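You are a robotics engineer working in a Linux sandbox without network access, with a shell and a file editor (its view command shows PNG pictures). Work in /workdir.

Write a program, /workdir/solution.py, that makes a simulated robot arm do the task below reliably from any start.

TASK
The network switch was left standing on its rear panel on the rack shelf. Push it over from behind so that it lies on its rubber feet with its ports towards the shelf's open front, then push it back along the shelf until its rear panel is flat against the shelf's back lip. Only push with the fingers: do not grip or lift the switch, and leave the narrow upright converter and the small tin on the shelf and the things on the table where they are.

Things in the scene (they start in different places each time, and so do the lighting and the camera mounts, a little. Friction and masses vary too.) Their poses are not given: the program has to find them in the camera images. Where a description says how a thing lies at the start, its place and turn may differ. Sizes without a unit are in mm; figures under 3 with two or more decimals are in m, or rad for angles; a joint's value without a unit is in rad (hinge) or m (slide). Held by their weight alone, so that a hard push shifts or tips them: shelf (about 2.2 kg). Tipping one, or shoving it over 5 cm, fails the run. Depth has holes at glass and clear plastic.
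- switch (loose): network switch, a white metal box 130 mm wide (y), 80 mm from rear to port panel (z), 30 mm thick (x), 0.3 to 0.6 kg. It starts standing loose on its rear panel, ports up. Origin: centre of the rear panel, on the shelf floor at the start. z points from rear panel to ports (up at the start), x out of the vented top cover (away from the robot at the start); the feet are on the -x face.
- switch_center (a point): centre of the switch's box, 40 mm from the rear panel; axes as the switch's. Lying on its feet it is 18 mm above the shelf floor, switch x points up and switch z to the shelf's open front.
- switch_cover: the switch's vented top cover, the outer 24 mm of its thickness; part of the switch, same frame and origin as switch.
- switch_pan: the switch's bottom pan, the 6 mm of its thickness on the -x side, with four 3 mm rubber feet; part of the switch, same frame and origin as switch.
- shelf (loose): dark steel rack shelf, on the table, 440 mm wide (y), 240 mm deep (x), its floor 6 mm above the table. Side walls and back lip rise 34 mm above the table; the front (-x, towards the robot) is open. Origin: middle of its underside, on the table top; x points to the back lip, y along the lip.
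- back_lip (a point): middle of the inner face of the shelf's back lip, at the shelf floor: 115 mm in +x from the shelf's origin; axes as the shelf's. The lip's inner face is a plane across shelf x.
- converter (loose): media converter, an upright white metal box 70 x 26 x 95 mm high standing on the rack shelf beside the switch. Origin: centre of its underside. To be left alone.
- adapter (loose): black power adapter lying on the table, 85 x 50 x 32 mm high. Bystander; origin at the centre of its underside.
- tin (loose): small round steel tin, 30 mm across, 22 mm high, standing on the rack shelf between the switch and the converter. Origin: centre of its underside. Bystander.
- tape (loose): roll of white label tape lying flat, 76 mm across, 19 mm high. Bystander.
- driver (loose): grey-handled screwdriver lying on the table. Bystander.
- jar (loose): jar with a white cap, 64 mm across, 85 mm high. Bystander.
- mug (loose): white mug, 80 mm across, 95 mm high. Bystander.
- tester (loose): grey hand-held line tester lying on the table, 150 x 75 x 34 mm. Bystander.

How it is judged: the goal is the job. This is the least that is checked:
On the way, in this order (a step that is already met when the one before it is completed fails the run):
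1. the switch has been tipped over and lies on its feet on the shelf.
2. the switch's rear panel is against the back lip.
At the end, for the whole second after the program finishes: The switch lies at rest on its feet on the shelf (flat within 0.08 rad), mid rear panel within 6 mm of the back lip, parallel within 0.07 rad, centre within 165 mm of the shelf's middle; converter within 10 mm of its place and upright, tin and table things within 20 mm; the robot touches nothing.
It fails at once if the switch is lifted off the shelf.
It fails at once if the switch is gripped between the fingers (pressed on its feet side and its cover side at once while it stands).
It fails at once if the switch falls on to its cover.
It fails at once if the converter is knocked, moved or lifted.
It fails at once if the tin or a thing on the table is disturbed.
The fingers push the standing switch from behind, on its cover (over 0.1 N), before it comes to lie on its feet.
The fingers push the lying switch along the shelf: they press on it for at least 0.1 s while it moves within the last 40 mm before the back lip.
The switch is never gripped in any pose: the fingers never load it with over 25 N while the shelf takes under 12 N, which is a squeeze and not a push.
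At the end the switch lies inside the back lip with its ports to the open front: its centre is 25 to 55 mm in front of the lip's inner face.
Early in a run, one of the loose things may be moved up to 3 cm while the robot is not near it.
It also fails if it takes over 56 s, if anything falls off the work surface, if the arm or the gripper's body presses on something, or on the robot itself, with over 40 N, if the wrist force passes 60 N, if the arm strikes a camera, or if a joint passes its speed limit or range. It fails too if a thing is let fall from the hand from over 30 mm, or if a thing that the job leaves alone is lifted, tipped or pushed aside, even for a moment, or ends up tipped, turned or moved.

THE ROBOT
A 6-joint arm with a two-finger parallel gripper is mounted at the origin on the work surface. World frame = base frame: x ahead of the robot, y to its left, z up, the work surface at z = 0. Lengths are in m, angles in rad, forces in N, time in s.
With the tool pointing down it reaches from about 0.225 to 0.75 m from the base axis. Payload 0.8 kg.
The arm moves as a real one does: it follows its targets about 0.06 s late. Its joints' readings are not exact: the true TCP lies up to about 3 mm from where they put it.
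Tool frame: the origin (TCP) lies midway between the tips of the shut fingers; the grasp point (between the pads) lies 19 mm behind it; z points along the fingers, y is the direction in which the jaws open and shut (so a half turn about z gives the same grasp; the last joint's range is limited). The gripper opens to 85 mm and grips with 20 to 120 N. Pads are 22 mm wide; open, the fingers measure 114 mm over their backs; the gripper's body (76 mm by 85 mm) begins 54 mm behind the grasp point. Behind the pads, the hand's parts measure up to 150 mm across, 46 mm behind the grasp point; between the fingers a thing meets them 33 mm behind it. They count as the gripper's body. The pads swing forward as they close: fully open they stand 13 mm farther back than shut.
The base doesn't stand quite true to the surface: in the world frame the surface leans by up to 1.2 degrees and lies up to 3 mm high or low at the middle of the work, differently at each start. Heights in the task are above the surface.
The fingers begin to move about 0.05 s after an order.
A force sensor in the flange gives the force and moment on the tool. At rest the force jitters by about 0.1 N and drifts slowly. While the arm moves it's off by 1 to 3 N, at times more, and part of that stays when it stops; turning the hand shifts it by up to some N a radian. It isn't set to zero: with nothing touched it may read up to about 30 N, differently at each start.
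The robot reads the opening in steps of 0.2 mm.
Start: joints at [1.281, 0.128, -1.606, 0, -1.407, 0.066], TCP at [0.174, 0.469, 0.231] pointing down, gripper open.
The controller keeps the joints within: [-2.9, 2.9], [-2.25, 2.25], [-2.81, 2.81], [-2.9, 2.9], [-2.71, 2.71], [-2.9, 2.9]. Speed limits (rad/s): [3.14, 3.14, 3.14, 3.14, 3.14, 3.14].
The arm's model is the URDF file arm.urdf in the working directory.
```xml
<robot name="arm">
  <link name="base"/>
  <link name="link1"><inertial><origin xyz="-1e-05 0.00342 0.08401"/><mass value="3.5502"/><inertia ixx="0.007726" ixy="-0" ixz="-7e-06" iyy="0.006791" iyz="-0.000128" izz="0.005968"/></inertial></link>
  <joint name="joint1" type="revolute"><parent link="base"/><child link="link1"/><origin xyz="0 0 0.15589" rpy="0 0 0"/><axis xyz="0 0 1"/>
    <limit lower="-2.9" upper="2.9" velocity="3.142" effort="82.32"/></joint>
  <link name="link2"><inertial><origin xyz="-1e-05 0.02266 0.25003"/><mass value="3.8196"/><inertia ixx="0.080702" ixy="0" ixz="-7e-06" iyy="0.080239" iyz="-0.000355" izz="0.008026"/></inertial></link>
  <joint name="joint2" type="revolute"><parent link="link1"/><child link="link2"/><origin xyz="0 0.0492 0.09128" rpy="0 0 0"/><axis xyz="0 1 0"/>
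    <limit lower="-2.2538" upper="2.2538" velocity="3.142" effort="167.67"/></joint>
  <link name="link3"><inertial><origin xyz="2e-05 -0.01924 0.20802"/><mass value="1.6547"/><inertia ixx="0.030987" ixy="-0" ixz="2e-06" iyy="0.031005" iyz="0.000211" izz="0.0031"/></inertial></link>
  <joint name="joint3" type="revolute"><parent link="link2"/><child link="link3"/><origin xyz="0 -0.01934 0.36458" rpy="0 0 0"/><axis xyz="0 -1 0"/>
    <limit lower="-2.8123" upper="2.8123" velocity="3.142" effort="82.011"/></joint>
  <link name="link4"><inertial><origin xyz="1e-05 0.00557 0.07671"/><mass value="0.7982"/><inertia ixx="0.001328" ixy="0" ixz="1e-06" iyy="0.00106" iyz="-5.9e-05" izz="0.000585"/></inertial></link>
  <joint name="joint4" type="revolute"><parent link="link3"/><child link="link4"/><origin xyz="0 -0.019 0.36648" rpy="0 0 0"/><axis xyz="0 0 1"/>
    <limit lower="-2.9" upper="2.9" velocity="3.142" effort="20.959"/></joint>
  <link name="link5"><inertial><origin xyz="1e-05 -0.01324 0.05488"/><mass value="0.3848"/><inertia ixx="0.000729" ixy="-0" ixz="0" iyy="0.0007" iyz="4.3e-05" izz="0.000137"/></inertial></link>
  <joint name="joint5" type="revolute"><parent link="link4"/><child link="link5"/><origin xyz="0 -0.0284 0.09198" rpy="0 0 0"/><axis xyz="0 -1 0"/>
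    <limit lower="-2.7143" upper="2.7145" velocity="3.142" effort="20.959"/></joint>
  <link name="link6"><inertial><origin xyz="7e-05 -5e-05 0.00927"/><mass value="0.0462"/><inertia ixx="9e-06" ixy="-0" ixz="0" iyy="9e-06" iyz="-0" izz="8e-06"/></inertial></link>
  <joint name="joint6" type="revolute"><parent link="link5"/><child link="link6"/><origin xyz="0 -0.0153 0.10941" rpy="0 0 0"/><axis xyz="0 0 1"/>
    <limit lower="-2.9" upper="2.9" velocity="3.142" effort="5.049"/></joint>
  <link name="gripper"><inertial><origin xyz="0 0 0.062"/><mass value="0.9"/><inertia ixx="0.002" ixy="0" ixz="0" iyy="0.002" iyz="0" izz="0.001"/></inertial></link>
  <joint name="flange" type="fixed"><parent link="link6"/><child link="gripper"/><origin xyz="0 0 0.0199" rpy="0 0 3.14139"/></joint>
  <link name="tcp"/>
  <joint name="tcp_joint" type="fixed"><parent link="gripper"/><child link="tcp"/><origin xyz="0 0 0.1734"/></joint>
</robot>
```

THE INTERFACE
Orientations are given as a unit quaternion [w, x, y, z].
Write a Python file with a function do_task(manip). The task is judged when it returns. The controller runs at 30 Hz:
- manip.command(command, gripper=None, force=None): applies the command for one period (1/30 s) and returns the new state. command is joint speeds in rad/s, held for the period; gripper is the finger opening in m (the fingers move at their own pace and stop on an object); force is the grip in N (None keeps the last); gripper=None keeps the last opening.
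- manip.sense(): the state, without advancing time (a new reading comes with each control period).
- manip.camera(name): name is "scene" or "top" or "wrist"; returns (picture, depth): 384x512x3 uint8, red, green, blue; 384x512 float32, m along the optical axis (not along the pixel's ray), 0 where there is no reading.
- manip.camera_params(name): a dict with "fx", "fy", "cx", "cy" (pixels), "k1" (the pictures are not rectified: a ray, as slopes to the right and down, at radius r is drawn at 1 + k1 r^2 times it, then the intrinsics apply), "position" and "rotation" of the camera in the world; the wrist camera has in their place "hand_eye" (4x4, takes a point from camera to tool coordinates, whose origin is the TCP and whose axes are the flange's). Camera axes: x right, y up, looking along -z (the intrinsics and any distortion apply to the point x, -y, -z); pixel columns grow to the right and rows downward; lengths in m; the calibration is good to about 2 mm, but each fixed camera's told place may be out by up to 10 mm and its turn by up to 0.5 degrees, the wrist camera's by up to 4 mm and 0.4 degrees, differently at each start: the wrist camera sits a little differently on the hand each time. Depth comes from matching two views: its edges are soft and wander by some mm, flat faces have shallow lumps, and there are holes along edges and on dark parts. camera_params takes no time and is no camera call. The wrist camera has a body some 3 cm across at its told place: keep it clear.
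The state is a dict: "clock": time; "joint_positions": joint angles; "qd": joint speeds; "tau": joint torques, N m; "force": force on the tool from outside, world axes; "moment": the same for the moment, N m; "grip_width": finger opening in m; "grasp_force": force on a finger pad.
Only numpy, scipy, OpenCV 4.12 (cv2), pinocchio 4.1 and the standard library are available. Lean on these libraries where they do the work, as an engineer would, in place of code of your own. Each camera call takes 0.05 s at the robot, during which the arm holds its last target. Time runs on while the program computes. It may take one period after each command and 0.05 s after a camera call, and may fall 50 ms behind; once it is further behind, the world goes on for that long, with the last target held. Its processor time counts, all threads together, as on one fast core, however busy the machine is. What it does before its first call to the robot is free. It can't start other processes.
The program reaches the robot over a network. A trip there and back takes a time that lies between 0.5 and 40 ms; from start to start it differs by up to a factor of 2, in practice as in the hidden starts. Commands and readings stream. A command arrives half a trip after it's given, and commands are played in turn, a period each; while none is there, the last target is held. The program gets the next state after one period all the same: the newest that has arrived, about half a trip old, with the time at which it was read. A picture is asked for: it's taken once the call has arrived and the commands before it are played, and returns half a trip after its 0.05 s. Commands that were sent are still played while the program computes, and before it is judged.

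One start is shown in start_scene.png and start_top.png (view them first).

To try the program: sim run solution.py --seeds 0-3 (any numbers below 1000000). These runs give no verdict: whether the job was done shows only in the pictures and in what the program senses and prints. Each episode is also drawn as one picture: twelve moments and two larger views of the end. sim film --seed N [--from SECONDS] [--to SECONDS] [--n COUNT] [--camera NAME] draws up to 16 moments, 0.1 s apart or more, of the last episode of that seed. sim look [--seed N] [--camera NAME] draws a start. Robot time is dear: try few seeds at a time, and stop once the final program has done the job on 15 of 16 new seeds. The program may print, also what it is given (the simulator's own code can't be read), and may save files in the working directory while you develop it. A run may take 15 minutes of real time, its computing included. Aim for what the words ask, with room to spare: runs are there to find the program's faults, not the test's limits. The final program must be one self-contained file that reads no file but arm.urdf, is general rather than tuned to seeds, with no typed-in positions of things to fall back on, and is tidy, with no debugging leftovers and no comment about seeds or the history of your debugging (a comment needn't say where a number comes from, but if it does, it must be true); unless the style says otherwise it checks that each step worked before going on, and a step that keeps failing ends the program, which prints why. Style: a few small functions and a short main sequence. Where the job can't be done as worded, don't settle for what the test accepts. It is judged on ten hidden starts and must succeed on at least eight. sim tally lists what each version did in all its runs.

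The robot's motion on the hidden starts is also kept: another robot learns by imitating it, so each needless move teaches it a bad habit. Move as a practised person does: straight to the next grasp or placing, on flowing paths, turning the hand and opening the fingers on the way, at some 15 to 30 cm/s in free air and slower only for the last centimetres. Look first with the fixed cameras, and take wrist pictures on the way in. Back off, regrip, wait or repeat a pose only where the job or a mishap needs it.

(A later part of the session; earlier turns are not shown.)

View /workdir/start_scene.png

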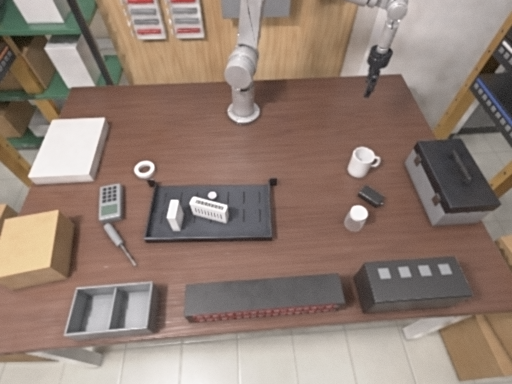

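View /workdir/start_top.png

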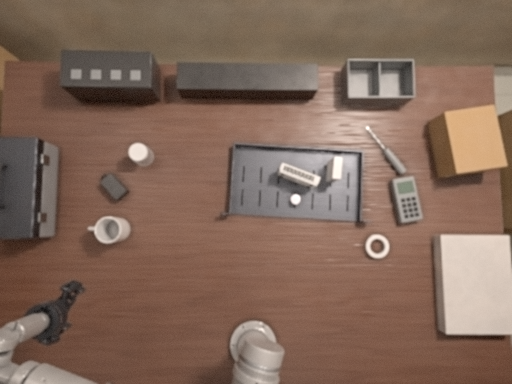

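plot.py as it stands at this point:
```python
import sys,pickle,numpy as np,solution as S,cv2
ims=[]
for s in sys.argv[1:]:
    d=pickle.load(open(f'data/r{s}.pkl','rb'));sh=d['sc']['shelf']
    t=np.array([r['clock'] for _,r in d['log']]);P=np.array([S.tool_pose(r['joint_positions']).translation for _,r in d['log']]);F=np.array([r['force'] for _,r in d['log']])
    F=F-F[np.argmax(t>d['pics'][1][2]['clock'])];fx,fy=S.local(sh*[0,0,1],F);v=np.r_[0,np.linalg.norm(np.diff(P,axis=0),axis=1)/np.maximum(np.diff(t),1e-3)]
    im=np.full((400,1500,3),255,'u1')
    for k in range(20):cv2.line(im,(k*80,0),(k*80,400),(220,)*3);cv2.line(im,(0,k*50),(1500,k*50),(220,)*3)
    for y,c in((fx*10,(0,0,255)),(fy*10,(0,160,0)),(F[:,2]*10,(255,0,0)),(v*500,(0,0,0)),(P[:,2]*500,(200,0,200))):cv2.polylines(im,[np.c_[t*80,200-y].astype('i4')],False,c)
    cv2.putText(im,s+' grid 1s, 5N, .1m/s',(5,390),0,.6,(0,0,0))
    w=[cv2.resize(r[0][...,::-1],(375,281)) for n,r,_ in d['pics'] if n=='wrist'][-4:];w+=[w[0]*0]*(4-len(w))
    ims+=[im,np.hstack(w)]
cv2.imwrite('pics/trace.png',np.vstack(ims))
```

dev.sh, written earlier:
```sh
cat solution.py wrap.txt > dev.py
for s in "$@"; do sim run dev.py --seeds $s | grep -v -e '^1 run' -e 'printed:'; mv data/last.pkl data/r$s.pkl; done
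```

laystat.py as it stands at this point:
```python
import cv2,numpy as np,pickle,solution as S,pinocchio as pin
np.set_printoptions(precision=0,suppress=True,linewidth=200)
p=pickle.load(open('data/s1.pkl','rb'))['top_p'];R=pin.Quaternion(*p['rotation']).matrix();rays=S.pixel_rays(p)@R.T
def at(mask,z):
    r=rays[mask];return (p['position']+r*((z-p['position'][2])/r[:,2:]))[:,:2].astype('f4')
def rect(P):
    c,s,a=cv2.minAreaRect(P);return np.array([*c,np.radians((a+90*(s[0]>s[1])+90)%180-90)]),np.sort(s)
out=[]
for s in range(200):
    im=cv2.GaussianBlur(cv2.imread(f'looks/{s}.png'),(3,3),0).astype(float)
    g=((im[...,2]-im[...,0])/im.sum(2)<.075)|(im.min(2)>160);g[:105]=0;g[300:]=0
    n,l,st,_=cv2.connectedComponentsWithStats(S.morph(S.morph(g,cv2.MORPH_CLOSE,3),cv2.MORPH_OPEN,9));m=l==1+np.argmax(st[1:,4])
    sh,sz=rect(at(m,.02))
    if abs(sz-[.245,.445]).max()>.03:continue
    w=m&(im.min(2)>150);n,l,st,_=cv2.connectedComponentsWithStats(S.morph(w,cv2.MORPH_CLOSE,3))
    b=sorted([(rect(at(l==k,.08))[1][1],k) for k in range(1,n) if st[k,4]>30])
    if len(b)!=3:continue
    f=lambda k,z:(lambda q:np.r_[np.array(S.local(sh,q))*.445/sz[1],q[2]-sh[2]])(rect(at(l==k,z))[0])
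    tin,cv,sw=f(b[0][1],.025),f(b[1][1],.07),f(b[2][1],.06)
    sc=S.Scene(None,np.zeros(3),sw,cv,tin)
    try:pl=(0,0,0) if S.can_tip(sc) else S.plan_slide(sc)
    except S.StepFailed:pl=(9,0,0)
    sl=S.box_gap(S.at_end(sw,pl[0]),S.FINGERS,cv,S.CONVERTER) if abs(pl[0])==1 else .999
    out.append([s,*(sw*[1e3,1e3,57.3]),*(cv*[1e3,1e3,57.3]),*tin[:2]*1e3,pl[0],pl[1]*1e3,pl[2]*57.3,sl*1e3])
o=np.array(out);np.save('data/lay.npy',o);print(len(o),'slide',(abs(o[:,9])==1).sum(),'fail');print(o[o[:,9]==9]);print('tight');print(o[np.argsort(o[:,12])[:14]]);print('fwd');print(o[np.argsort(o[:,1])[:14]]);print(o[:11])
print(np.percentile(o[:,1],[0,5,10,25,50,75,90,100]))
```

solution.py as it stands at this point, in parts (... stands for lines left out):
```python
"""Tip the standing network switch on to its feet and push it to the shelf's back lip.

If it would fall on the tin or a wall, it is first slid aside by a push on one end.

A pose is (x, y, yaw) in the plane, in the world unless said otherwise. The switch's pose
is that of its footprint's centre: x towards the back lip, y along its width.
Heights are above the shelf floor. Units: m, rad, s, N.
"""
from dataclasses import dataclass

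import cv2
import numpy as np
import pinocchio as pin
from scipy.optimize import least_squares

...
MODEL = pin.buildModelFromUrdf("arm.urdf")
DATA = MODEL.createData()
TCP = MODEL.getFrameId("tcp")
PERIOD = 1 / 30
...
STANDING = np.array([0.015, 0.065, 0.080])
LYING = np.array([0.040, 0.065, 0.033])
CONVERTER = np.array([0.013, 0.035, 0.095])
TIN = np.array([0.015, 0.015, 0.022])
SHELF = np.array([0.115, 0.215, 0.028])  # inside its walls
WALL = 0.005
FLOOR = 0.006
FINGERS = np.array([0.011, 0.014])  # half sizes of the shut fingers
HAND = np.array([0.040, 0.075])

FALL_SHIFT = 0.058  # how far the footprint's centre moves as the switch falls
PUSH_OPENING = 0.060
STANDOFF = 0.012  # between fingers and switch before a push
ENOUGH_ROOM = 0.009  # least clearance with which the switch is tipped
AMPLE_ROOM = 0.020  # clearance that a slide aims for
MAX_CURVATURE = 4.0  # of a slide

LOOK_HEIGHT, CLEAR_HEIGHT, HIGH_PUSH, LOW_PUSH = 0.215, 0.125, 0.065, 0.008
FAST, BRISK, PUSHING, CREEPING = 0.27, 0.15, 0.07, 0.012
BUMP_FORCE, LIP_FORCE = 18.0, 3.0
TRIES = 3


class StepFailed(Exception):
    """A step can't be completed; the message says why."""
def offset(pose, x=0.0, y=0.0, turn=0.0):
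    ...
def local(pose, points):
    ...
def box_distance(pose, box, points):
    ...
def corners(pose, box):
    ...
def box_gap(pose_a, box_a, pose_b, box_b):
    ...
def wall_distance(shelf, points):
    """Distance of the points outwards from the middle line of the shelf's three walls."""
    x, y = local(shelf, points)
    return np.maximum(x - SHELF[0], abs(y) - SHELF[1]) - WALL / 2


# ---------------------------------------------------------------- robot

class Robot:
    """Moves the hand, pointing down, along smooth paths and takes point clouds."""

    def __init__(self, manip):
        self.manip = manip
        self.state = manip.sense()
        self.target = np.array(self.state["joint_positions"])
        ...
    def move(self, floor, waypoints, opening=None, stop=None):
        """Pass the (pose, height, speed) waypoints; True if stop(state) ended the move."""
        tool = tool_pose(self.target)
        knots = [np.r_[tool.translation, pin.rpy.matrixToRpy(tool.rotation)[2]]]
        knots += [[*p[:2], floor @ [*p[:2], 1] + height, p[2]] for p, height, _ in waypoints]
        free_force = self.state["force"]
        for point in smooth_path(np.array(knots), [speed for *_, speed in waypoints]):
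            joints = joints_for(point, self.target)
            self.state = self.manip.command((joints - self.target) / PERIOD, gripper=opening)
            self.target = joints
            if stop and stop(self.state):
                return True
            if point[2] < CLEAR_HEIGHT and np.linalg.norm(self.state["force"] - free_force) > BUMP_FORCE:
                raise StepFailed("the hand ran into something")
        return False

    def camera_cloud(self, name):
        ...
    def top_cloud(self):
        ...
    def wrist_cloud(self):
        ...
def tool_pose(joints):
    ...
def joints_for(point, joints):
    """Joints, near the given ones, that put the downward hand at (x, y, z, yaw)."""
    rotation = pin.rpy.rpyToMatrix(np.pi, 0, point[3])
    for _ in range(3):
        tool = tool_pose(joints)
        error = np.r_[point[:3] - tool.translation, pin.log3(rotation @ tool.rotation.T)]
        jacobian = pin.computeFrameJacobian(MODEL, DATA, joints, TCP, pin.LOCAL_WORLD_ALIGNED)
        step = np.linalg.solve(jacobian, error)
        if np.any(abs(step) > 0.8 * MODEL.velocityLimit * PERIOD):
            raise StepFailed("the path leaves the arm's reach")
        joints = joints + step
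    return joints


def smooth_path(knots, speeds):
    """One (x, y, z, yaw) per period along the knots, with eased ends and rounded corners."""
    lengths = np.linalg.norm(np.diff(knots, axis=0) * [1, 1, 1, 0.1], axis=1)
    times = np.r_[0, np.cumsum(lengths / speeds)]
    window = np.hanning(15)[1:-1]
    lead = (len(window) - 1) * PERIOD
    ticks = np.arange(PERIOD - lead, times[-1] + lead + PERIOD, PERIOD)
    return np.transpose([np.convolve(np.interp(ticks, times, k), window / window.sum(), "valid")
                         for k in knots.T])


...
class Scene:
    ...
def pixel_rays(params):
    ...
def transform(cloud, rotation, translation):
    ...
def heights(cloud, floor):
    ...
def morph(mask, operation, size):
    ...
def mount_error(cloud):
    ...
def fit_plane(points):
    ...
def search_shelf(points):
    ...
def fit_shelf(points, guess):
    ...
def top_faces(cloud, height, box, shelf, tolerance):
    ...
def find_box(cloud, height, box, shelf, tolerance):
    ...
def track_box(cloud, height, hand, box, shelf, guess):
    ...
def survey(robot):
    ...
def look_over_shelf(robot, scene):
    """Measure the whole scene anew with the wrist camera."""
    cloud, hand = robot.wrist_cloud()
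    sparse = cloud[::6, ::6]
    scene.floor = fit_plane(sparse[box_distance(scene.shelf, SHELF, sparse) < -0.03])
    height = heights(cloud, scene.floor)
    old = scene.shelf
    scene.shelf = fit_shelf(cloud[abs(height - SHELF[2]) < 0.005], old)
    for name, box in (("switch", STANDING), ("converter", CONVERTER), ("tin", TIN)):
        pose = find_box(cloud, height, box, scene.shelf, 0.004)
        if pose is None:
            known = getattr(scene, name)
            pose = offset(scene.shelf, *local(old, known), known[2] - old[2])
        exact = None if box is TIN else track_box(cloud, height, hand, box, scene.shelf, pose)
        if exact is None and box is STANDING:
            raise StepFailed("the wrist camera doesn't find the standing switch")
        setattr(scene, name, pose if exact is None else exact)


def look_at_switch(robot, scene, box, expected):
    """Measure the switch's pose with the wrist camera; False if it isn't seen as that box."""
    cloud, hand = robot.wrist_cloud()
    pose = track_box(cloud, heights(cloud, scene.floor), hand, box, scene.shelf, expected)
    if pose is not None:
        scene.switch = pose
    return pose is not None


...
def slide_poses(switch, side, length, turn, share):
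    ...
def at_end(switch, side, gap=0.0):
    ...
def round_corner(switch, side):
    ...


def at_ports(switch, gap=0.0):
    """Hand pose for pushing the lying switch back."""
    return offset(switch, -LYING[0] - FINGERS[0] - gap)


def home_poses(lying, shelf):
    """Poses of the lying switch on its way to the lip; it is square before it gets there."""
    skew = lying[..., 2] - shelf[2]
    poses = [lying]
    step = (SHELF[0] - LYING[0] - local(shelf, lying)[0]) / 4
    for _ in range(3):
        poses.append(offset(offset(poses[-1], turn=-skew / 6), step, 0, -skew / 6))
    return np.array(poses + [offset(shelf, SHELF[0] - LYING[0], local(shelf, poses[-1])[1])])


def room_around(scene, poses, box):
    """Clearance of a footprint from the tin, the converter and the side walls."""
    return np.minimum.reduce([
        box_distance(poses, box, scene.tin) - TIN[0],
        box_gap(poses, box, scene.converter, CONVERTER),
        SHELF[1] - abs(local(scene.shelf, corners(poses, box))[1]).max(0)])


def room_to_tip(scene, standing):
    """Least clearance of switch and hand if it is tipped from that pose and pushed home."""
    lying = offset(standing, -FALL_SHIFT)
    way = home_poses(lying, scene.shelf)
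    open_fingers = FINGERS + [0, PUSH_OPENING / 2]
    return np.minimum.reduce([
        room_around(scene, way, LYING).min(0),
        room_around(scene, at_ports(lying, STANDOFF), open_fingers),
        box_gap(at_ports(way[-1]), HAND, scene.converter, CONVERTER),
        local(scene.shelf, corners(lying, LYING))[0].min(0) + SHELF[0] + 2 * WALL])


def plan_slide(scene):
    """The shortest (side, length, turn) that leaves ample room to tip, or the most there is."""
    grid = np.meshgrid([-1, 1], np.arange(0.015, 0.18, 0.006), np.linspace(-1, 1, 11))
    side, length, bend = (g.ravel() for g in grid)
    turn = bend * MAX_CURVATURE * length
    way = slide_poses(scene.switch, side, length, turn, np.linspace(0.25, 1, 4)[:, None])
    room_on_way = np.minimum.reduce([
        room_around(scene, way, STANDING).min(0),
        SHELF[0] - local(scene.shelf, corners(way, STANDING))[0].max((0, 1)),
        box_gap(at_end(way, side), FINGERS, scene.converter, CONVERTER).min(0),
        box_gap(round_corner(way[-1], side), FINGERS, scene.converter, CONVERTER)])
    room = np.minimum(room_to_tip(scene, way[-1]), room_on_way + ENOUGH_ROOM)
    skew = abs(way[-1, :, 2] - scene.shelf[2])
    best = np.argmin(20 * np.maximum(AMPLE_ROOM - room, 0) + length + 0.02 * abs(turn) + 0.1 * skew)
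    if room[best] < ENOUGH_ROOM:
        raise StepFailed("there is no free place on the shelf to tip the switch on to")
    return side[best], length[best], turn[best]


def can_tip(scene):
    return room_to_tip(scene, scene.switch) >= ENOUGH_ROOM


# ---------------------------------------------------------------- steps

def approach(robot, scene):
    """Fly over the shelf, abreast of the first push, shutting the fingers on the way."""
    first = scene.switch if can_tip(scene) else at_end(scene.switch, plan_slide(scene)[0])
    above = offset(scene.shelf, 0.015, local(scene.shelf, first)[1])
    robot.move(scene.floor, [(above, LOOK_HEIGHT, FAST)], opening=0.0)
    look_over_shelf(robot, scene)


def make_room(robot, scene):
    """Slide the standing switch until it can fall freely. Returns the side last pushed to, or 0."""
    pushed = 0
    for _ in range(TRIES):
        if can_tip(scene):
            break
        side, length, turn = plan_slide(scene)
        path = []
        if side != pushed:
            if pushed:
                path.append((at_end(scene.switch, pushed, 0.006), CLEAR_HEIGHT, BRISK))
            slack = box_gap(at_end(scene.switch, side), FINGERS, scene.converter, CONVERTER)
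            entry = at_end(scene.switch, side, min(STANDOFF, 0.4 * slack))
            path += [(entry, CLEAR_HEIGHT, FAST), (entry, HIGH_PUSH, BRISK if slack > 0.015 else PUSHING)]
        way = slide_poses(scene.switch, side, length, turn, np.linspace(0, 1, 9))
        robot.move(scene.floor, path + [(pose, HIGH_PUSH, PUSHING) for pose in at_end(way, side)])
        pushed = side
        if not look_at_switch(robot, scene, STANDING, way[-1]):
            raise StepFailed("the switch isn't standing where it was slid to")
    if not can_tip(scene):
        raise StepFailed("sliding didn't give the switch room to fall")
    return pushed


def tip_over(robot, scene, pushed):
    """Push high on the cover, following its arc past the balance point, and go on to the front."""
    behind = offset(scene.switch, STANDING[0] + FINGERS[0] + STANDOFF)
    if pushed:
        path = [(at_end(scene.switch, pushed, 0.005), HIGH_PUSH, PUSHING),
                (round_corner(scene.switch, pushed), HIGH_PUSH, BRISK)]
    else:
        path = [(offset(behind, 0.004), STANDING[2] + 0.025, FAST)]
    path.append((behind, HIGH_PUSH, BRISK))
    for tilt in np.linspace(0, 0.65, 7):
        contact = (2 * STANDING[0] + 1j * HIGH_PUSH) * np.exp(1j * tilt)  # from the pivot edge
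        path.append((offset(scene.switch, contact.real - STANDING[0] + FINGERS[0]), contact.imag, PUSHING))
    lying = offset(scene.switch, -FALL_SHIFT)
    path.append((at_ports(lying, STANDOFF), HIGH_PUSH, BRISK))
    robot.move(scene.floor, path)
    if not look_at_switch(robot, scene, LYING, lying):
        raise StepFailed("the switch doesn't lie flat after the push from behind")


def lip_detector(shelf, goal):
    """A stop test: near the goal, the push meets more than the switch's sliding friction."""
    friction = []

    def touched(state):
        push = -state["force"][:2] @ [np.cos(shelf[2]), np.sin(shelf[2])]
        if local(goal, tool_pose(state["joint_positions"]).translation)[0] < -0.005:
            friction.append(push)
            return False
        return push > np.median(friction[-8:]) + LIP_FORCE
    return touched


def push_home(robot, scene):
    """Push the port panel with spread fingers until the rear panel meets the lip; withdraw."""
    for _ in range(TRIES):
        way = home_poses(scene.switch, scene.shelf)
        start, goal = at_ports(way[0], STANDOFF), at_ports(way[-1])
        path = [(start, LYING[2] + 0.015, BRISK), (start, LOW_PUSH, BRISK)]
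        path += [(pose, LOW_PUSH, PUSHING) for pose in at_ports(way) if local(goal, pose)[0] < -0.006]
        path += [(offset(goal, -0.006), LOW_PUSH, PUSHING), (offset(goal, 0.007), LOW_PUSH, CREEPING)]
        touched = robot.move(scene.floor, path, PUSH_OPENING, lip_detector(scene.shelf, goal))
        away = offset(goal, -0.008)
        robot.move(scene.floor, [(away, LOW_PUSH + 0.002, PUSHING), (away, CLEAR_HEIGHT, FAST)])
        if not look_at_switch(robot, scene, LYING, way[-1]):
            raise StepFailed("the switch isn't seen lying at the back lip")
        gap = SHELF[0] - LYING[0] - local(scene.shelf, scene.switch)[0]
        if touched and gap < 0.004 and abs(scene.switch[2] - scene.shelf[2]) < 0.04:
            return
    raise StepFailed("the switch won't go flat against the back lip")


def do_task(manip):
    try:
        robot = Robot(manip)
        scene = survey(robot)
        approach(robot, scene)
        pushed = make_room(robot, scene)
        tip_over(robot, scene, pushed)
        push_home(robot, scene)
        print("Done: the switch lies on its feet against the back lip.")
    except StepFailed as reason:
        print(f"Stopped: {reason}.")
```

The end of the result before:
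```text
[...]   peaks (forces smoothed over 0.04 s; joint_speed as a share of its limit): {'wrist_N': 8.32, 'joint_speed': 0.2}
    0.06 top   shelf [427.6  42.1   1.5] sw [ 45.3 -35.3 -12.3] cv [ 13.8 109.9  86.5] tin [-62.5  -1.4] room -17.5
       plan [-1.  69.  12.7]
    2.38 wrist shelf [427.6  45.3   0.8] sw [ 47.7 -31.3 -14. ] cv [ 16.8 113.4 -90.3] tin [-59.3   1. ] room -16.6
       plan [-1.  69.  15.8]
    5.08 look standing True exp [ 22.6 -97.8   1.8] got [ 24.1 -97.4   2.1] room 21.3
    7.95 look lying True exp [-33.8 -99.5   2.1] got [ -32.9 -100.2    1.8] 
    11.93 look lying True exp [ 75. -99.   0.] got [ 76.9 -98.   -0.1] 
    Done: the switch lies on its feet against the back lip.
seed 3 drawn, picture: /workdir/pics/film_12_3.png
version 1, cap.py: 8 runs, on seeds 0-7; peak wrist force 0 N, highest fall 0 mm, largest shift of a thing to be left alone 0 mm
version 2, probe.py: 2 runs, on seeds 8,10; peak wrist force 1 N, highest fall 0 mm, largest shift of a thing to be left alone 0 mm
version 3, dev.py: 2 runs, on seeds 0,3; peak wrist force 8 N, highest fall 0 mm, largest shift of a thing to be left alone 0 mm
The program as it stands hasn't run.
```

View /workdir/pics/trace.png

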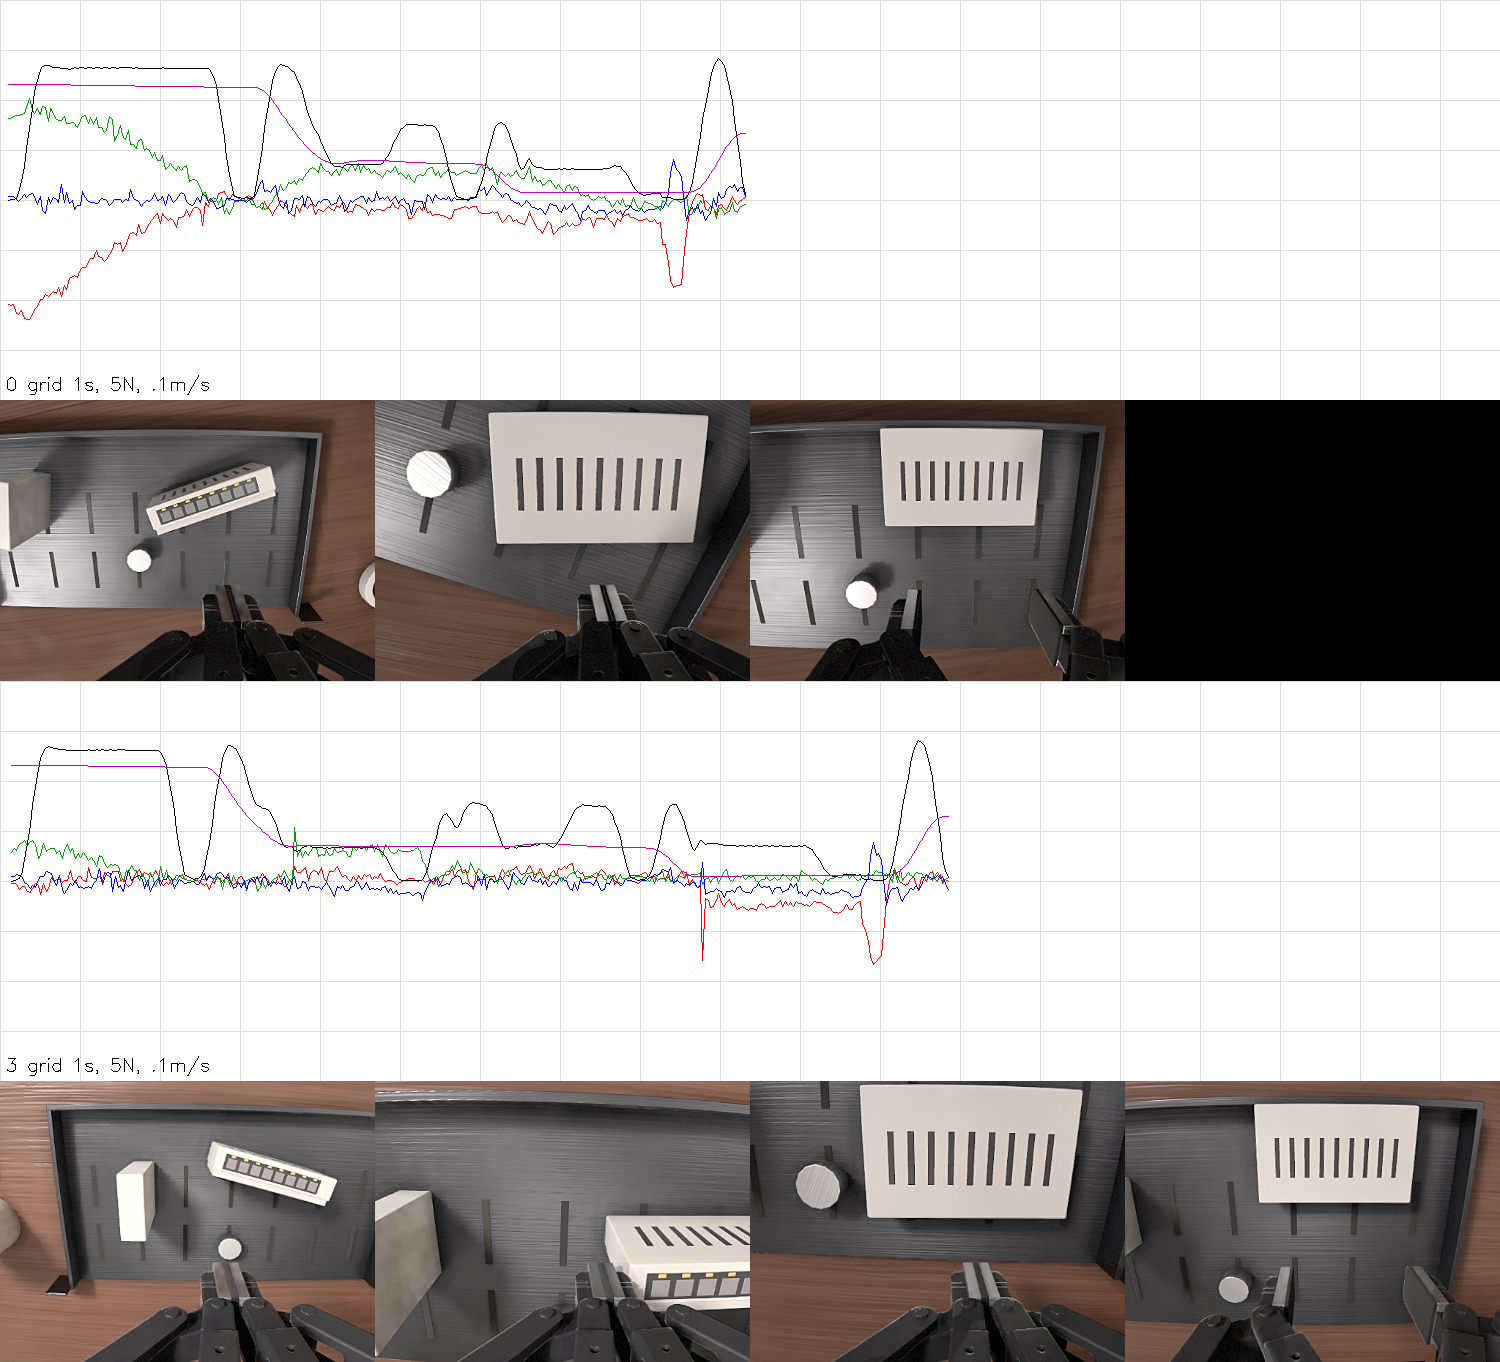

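```bash
cd /workdir; cat > ed.py <<'E'
s=open('solution.py').read()
def rep(a,b):
    global s
    assert s.count(a)==1,a
    s=s.replace(a,b)
def between(a,b,new):
    global s
    i=s.index(a);j=s.index(b,i) if b else len(s)
    s=s[:i]+new+s[j:]
rep("slid aside by a push on one end.\n","slid aside by a push on one end;\nif it stands too far forward for that to help, it is pushed back at its foot.\n")
rep("from dataclasses import","from collections import namedtuple\nfrom dataclasses import")
rep("HAND = np.array([0.040, 0.075])\n","HAND = np.array([0.040, 0.075])\nFEET = np.array([0.028, 0.050])  # from the lying switch's centre\n")
rep("MAX_CURVATURE = 4.0  # of a slide\n","MAX_CURVATURE = 4.0  # of a slide\nLEAN = 0.45  # keeps the knuckles off the standing switch in a push at its foot\n")
rep("0.27, 0.15, 0.07, 0.012","0.27, 0.16, 0.08, 0.012")
rep("TRIES = 3\n","TRIES = 3\n\nWaypoint = namedtuple(\"Waypoint\", \"pose height speed lean\", defaults=[0.0])\n")
rep('"""Moves the hand, pointing down, along','"""Moves the hand along')
between('        """Pass the (pose, height','            joints = joints_for','''        """Pass the waypoints in one motion; True if stop(state) ended it early."""
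        waypoints = [Waypoint(*w) for w in waypoints]
        tool = tool_pose(self.target)
        knots = [np.r_[tool.translation, pin.rpy.matrixToRpy(tool.rotation)[1:]]]
        knots += [[x, y, floor @ [x, y, 1] + height, -lean, yaw] for (x, y, yaw), height, _, lean in waypoints]
        free_force = self.state["force"]
        for point in smooth_path(np.array(knots), [w.speed for w in waypoints]):
''')
rep("downward hand at (x, y, z, yaw)","downward hand at (x, y, z, pitch, yaw)")
rep("rpyToMatrix(np.pi, 0, point[3])","rpyToMatrix(np.pi, *point[3:])")
rep("One (x, y, z, yaw) per","One (x, y, z, pitch, yaw) per")
rep("[1, 1, 1, 0.1]","[1, 1, 1, 0.3, 0.1]")
between("def home_poses","def room_around",'''def squaring_poses(switch, shelf, distance):
    """Poses of the switch as it is pushed back along an arc that ends square to the shelf."""
    skew = switch[..., 2] - shelf[2]
    poses = [switch]
    for _ in range(3):
        poses.append(offset(offset(poses[-1], turn=-skew / 6), distance / 3, 0, -skew / 6))
    return poses


def home_poses(lying, shelf):
    """Poses of the lying switch on its way to the lip; it is square before it gets there."""
    home = SHELF[0] - LYING[0]
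    poses = squaring_poses(lying, shelf, 0.75 * (home - local(shelf, lying)[0]))
    return np.array(poses + [offset(shelf, home, local(shelf, poses[-1])[1])])


''')
rep("    open_fingers = FINGERS + [0, PUSH_OPENING / 2]\n","")
rep("STANDOFF), open_fingers)","STANDOFF), SPREAD_FINGERS)")
rep("PUSH_OPENING = 0.060\n","PUSH_OPENING = 0.058\nSPREAD_FINGERS = FINGERS + [0, PUSH_OPENING / 2]\n")
rep("corners(lying, LYING))[0].min(0) + SHELF[0] + 2 * WALL","corners(lying, FEET))[0].min(0) + SHELF[0] + WALL")
rep('''that leaves ample room to tip, or the most there is."""''','''that leaves ample room to tip; None if none leaves enough."""''')
between("    if room[best] < ENOUGH_ROOM","\n\ndef can_tip","    return (side[best], length[best], turn[best]) if room[best] > ENOUGH_ROOM + 0.003 else None\n")
between("def approach","def tip_over",'''def approach(robot, scene):
    """Fly over the shelf, abreast of the first push, shutting the fingers on the way."""
    slide = None if can_tip(scene) else plan_slide(scene)
    first = at_end(scene.switch, slide[0]) if slide else scene.switch
    above = offset(scene.shelf, 0.015, local(scene.shelf, first)[1])
    robot.move(scene.floor, [(above, LOOK_HEIGHT, FAST)], opening=0.0)
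    look_over_shelf(robot, scene)


def slide_aside(robot, scene, side, length, turn, in_contact):
    """Slide the standing switch along its width with the shut fingers."""
    path = []
    if not in_contact:
        slack = box_gap(at_end(scene.switch, side), FINGERS, scene.converter, CONVERTER)
        entry = at_end(scene.switch, side, min(STANDOFF, 0.5 * slack - 0.001))
        path = [(entry, CLEAR_HEIGHT, FAST), (entry, HIGH_PUSH, BRISK if slack > 0.015 else PUSHING)]
    way = slide_poses(scene.switch, side, length, turn, np.linspace(0, 1, 9))
    robot.move(scene.floor, path + [(pose, HIGH_PUSH, PUSHING) for pose in at_end(way, side)])
    if not look_at_switch(robot, scene, STANDING, way[-1]):
        raise StepFailed("the switch isn't standing where it was slid to")


def shift_back(robot, scene):
    """Push the standing switch back and square, so low on its feet side that it doesn't tip."""
    skew = abs(scene.switch[2] - scene.shelf[2])
    distance = max(0.015 - local(scene.shelf, scene.switch)[0], STANDING[1] * skew + 0.015)
    way = np.array(squaring_poses(scene.switch, scene.shelf, distance))
    hand = offset(way, -STANDING[0] - 0.008)
    start, away = offset(hand[[0, -1]], -STANDOFF)
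    if min(room_around(scene, way, STANDING).min(), room_around(scene, start, SPREAD_FINGERS)) < 0.005:
        raise StepFailed("there is no free place on the shelf to tip the switch on to")
    path = [(offset(start, -0.005), STANDING[2] + 0.02, FAST, 0.7 * LEAN), (start, LOW_PUSH, BRISK, LEAN)]
    path += [(pose, LOW_PUSH, PUSHING, LEAN) for pose in hand]
    robot.move(scene.floor, path, PUSH_OPENING)
    path = [(away, LOW_PUSH + 0.02, BRISK, LEAN), (offset(away, -0.005), STANDING[2], FAST, LEAN / 2),
            (away, CLEAR_HEIGHT, FAST)]
    robot.move(scene.floor, path, 0.0)
    if not look_at_switch(robot, scene, STANDING, way[-1]):
        raise StepFailed("the switch isn't standing where it was pushed to")


def make_room(robot, scene):
    """Shift the standing switch until it can fall freely.

    Returns the side it was slid to if the fingers are still at its end, else 0.
    """
    pushed = 0
    for _ in range(TRIES):
        if can_tip(scene):
            break
        side, length, turn = plan_slide(scene) or (0, 0, 0)
        if pushed and side != pushed:
            clear = at_end(scene.switch, pushed, 0.006)
            robot.move(scene.floor, [(clear, HIGH_PUSH, PUSHING), (clear, CLEAR_HEIGHT, FAST)])
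        if side:
            slide_aside(robot, scene, side, length, turn, in_contact=side == pushed)
        else:
            shift_back(robot, scene)
        pushed = side
    if not can_tip(scene):
        raise StepFailed("shifting the switch didn't give it room to fall")
    return pushed


''')
rep('''past the balance point, and go on to the front."""''','''past the balance point; True if it then lies flat."""''')
between("    path.append((at_ports(lying, STANDOFF), HIGH_PUSH","\n\ndef lip_det",'''    path.append((at_ports(lying, STANDOFF), contact.imag, BRISK))
    robot.move(scene.floor, path)
    return look_at_switch(robot, scene, LYING, lying)


def lay_down(robot, scene):
    """Get the standing switch on to its feet, clear of everything else."""
    for _ in range(TRIES):
        approach(robot, scene)
        pushed = make_room(robot, scene)
        if tip_over(robot, scene, pushed):
            return
    raise StepFailed("the switch won't tip over")
''')
between("        scene = survey(robot)","        push_home(robot, scene)\n        print","        scene = look_again_if_needed(survey, robot)\n        lay_down(robot, scene)\n")
rep("opening=0.0)\n    look_over_shelf(robot, scene)","opening=0.0)\n    look_again_if_needed(look_over_shelf, robot, scene)")
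between("    cloud, hand = robot.wrist_cloud()\n    pose = track_box","\n\n# ------",'''    for _ in range(TRIES):
        cloud, hand = robot.wrist_cloud()
        pose = track_box(cloud, heights(cloud, scene.floor), hand, box, scene.shelf, expected)
        if pose is not None:
            scene.switch = pose
            return True
    return False


def look_again_if_needed(look, *args):
    for _ in range(TRIES - 1):
        with suppress(StepFailed):
            return look(*args)
    return look(*args)
''')
rep("from dataclasses import","from contextlib import suppress\nfrom dataclasses import")
open('solution.py','w').write(s)
E
python3 ed.py; cat > mc.py <<'E'
import numpy as np,solution as S,collections
np.set_printoptions(precision=0,suppress=True,linewidth=200)
o=np.load('data/lay.npy');o=o[(abs(o[:,3])<45)&(abs(o[:,6])>60)];rng=np.random.default_rng(0);C=collections.Counter()
for rep in range(6):
  for r in o:
    u=[1e-3,1e-3,1/57.3];sw=r[1:4]*u;cv=r[4:7]*u;tin=np.r_[r[7:9]*1e-3,0]
    if rep:
        a=rng.uniform(0,6.28);[sw,sw,tin,cv][rng.integers(4)][:2]+=rng.uniform(.015,.03)*np.array([np.cos(a),np.sin(a)])
    sc=S.Scene(None,np.zeros(3),sw,cv,tin);seq=''
    if S.room_around(sc,sw,S.STANDING)<.003:continue
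    for _ in range(3):
        if S.can_tip(sc):break
        p=S.plan_slide(sc)
        if p:
            seq+='S' if S.box_gap(S.at_end(sc.switch,p[0]),S.FINGERS,cv,S.CONVERTER)>.003 else 'tight!'
            sc.switch=S.slide_poses(sc.switch,*p,1.)
        else:
            d=max(.015-sc.switch[0],.065*abs(sc.switch[2])+.015);w=np.array(S.squaring_poses(sc.switch,sc.shelf,d))
            seq+='B' if min(S.room_around(sc,w,S.STANDING).min(),S.room_around(sc,S.offset(w[0],-.035),S.SPREAD_FINGERS))>.005 else 'b!';sc.switch=w[-1]
    if not S.can_tip(sc):seq+='X!'
    C[rep>0,seq]+=1
    if '!' in seq or(not rep and 'B' in seq):print(rep,int(r[0]),seq,sw/u,cv/u,tin/u)
print(sorted(C.items()))
E
python3 mc.py; bash dev.sh 7 193 153 180;python3 plot.py 7 193 153; sim tally | tail -2
```

View /workdir/pics/trace.png

```text
0 7 B [-34. 113.  13.] [  42. -117.   85.] [-71.   1.   0.]
0 99 B [ -22. -108.   -8.] [ 38. 121.  83.] [-65.  -0.   0.]
0 138 B [ -26. -112.   -2.] [ 53. 125. -95.] [-67.   2.   0.]
0 162 BS [  5. -54. -21.] [ 18. 119. -85.] [-71.   7.   0.]
1 115 tight! [14. 17. -7.] [ 16. 113.  84.] [-62.  -4.   0.]
1 193 tight! [19.  4.  4.] [35. 99. 99.] [-72.   0.   0.]
2 10 b!S [-4. 16. 11.] [  23. -107.   86.] [-55.   4.   0.]
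2 33 b!S [-21. -67. -13.] [ 34. 116.  89.] [-63.  -1.   0.]
2 70 tight! [55.  6. 12.] [ 37. 112. -92.] [-74.  -7.   0.]
2 113 tight! [ -3. -14. -14.] [  14. -114.  -90.] [-69.  -3.   0.]
2 172 tight! [26. 19. 25.] [ 27. 114.  88.] [-49.  -5.   0.]
2 193 tight! [ 4. 18.  4.] [ 25. 119.  99.] [-72.   0.   0.]
4 60 tight! [ 30.   1. -16.] [ 27. -99.  81.] [-54.   2.   0.]
4 190 tight! [49. 23. -3.] [ 33. 129. -83.] [-53.   6.   0.]
5 60 tight! [ 36. -18. -16.] [  26. -123.   81.] [-54.   2.   0.]
5 129 b!S [-33.   7.   2.] [  42. -126.  -86.] [-82.  -1.   0.]
5 190 tight! [ 5. 18. -3.] [ 33. 129. -83.] [-53.   6.   0.]
5 193 tight! [-1. 15.  4.] [ 25. 119.  99.] [-72.   0.   0.]
[((False, ''), 57), ((False, 'B'), 3), ((False, 'BS'), 1), ((False, 'S'), 99), ((True, ''), 309), ((True, 'B'), 16), ((True, 'BS'), 7), ((True, 'S'), 452), ((True, 'b!S'), 3), ((True, 'tight!'), 11)]
seed 7: ran (13.51 s, 0.05 s of it while the program computed)
  peaks (forces smoothed over 0.04 s; joint_speed as a share of its limit): {'wrist_N': 6.8, 'joint_speed': 0.43}
    0.12 top   shelf [446.3  63.2  -5. ] sw [-37.1 104.6  12.7] cv [  35.4 -117.7   85.4] tin [-68.6  -3.9] room -12.0
       plan None
    2.26 wrist shelf [445.6  62.2  -5.9] sw [-34.2 107.3  13.1] cv [  35.4 -117.7   85.4] tin [-67.4   1.4] room -9.3
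       plan None
    6.00 look standing True exp [ 14.6 112.9   0. ] got [ 14.2 111.7   0.1] room 30.2
    8.42 look lying True exp [-43.8 111.6   0.1] got [-43.8 111.9   0.1] 
    12.20 look lying True exp [ 75. 112.   0.] got [ 74.9 112.7   0.2] 
    Done: the switch lies on its feet against the back lip.
seed 7 drawn, picture: /workdir/pics/film_13_7.png
seed 193: ran (13.47 s)
  peaks (forces smoothed over 0.04 s; joint_speed as a share of its limit): {'wrist_N': 8.16, 'joint_speed': 0.19}
    0.07 top   shelf [562.7 -36.6  -7.1] sw [12.6  1.9  6.1] cv [ 14.9 114.3 -81.5] tin [-73.4   0.4] room -27.4
       plan [-1. 93.  0.]
    2.82 wrist shelf [565.5 -31.4  -7.9] sw [12.9  5.4  3.3] cv [ 17.4 117.6  94.4] tin [-72.8   1.5] room -27.1
       plan [-1. 99.  0.]
    5.67 look standing True exp [ 18.6 -93.4   3.3] got [ 16.6 -93.6   3.1] room 19.7
    8.35 look lying True exp [-41.3 -96.7   3.1] got [-41.5 -98.8   2.3] 
    12.17 look lying True exp [ 75.  -97.1   0. ] got [ 76.2 -96.2   0.1] 
    Done: the switch lies on its feet against the back lip.
seed 193 drawn, picture: /workdir/pics/film_14_193.png
seed 153: ran (11.99 s)
  peaks (forces smoothed over 0.04 s; joint_speed as a share of its limit): {'wrist_N': 8.23, 'joint_speed': 0.36}
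    0.07 top   shelf [536.1 117.2   7.3] sw [ 31.3 -10.2  29.3] cv [ 25.4 121.6 -96.1] tin [-78.   4.] room -14.1
       plan [ -1.   51.  -11.7]
    2.35 wrist shelf [532.9 107.4   6.2] sw [33.9 -9.  30. ] cv [ 27.  123.4 -95.1] tin [-72.6   0.7] room -18.2
       plan [ -1.   57.  -13.1]
    4.66 look standing True exp [ 70.2 -55.3  17. ] got [ 69.3 -55.9  16.8] room 22.2
    7.33 look lying True exp [ 13.8 -72.8  16.8] got [ 14.3 -74.1  16.4] 
    10.68 look lying True exp [ 75.  -67.6   0. ] got [ 76.4 -66.9  -0.1] 
    Done: the switch lies on its feet against the back lip.
seed 153 drawn, picture: /workdir/pics/film_15_153.png
seed 180: ran (12.57 s)
  peaks (forces smoothed over 0.04 s; joint_speed as a share of its limit): {'wrist_N': 8.05, 'joint_speed': 0.38}
    0.07 top   shelf [475.6 130.8  -5.8] sw [   9.  -112.1   26.7] cv [ 21.2 113.1  89.6] tin [-61.4  -0.6] room 0.8
       plan [ 1. 21. -1.]
    2.84 wrist shelf [479.8 135.5  -6.5] sw [  10.5 -112.6   28.2] cv [ 21.2 113.1  89.6] tin [-58.5   1.8] room -1.2
       plan [ 1.  27.   2.5]
    4.58 look standing True exp [ -0.3 -87.7  30.6] got [ -0.3 -88.3  30.6] room 20.2
    7.26 look lying True exp [ -50.3 -117.8   30.6] got [ -51.3 -121.8   30.8] 
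    11.27 look lying True exp [ 75.  -96.9   0. ] got [ 73.9 -96.9  -0.1] 
    Done: the switch lies on its feet against the back lip.
seed 180 drawn, picture: /workdir/pics/film_16_180.png
version 4, dev.py: 4 runs, on seeds 7,153,180,193; peak wrist force 8 N, highest fall 0 mm, largest shift of a thing to be left alone 0 mm
The program as it stands hasn't run.
```

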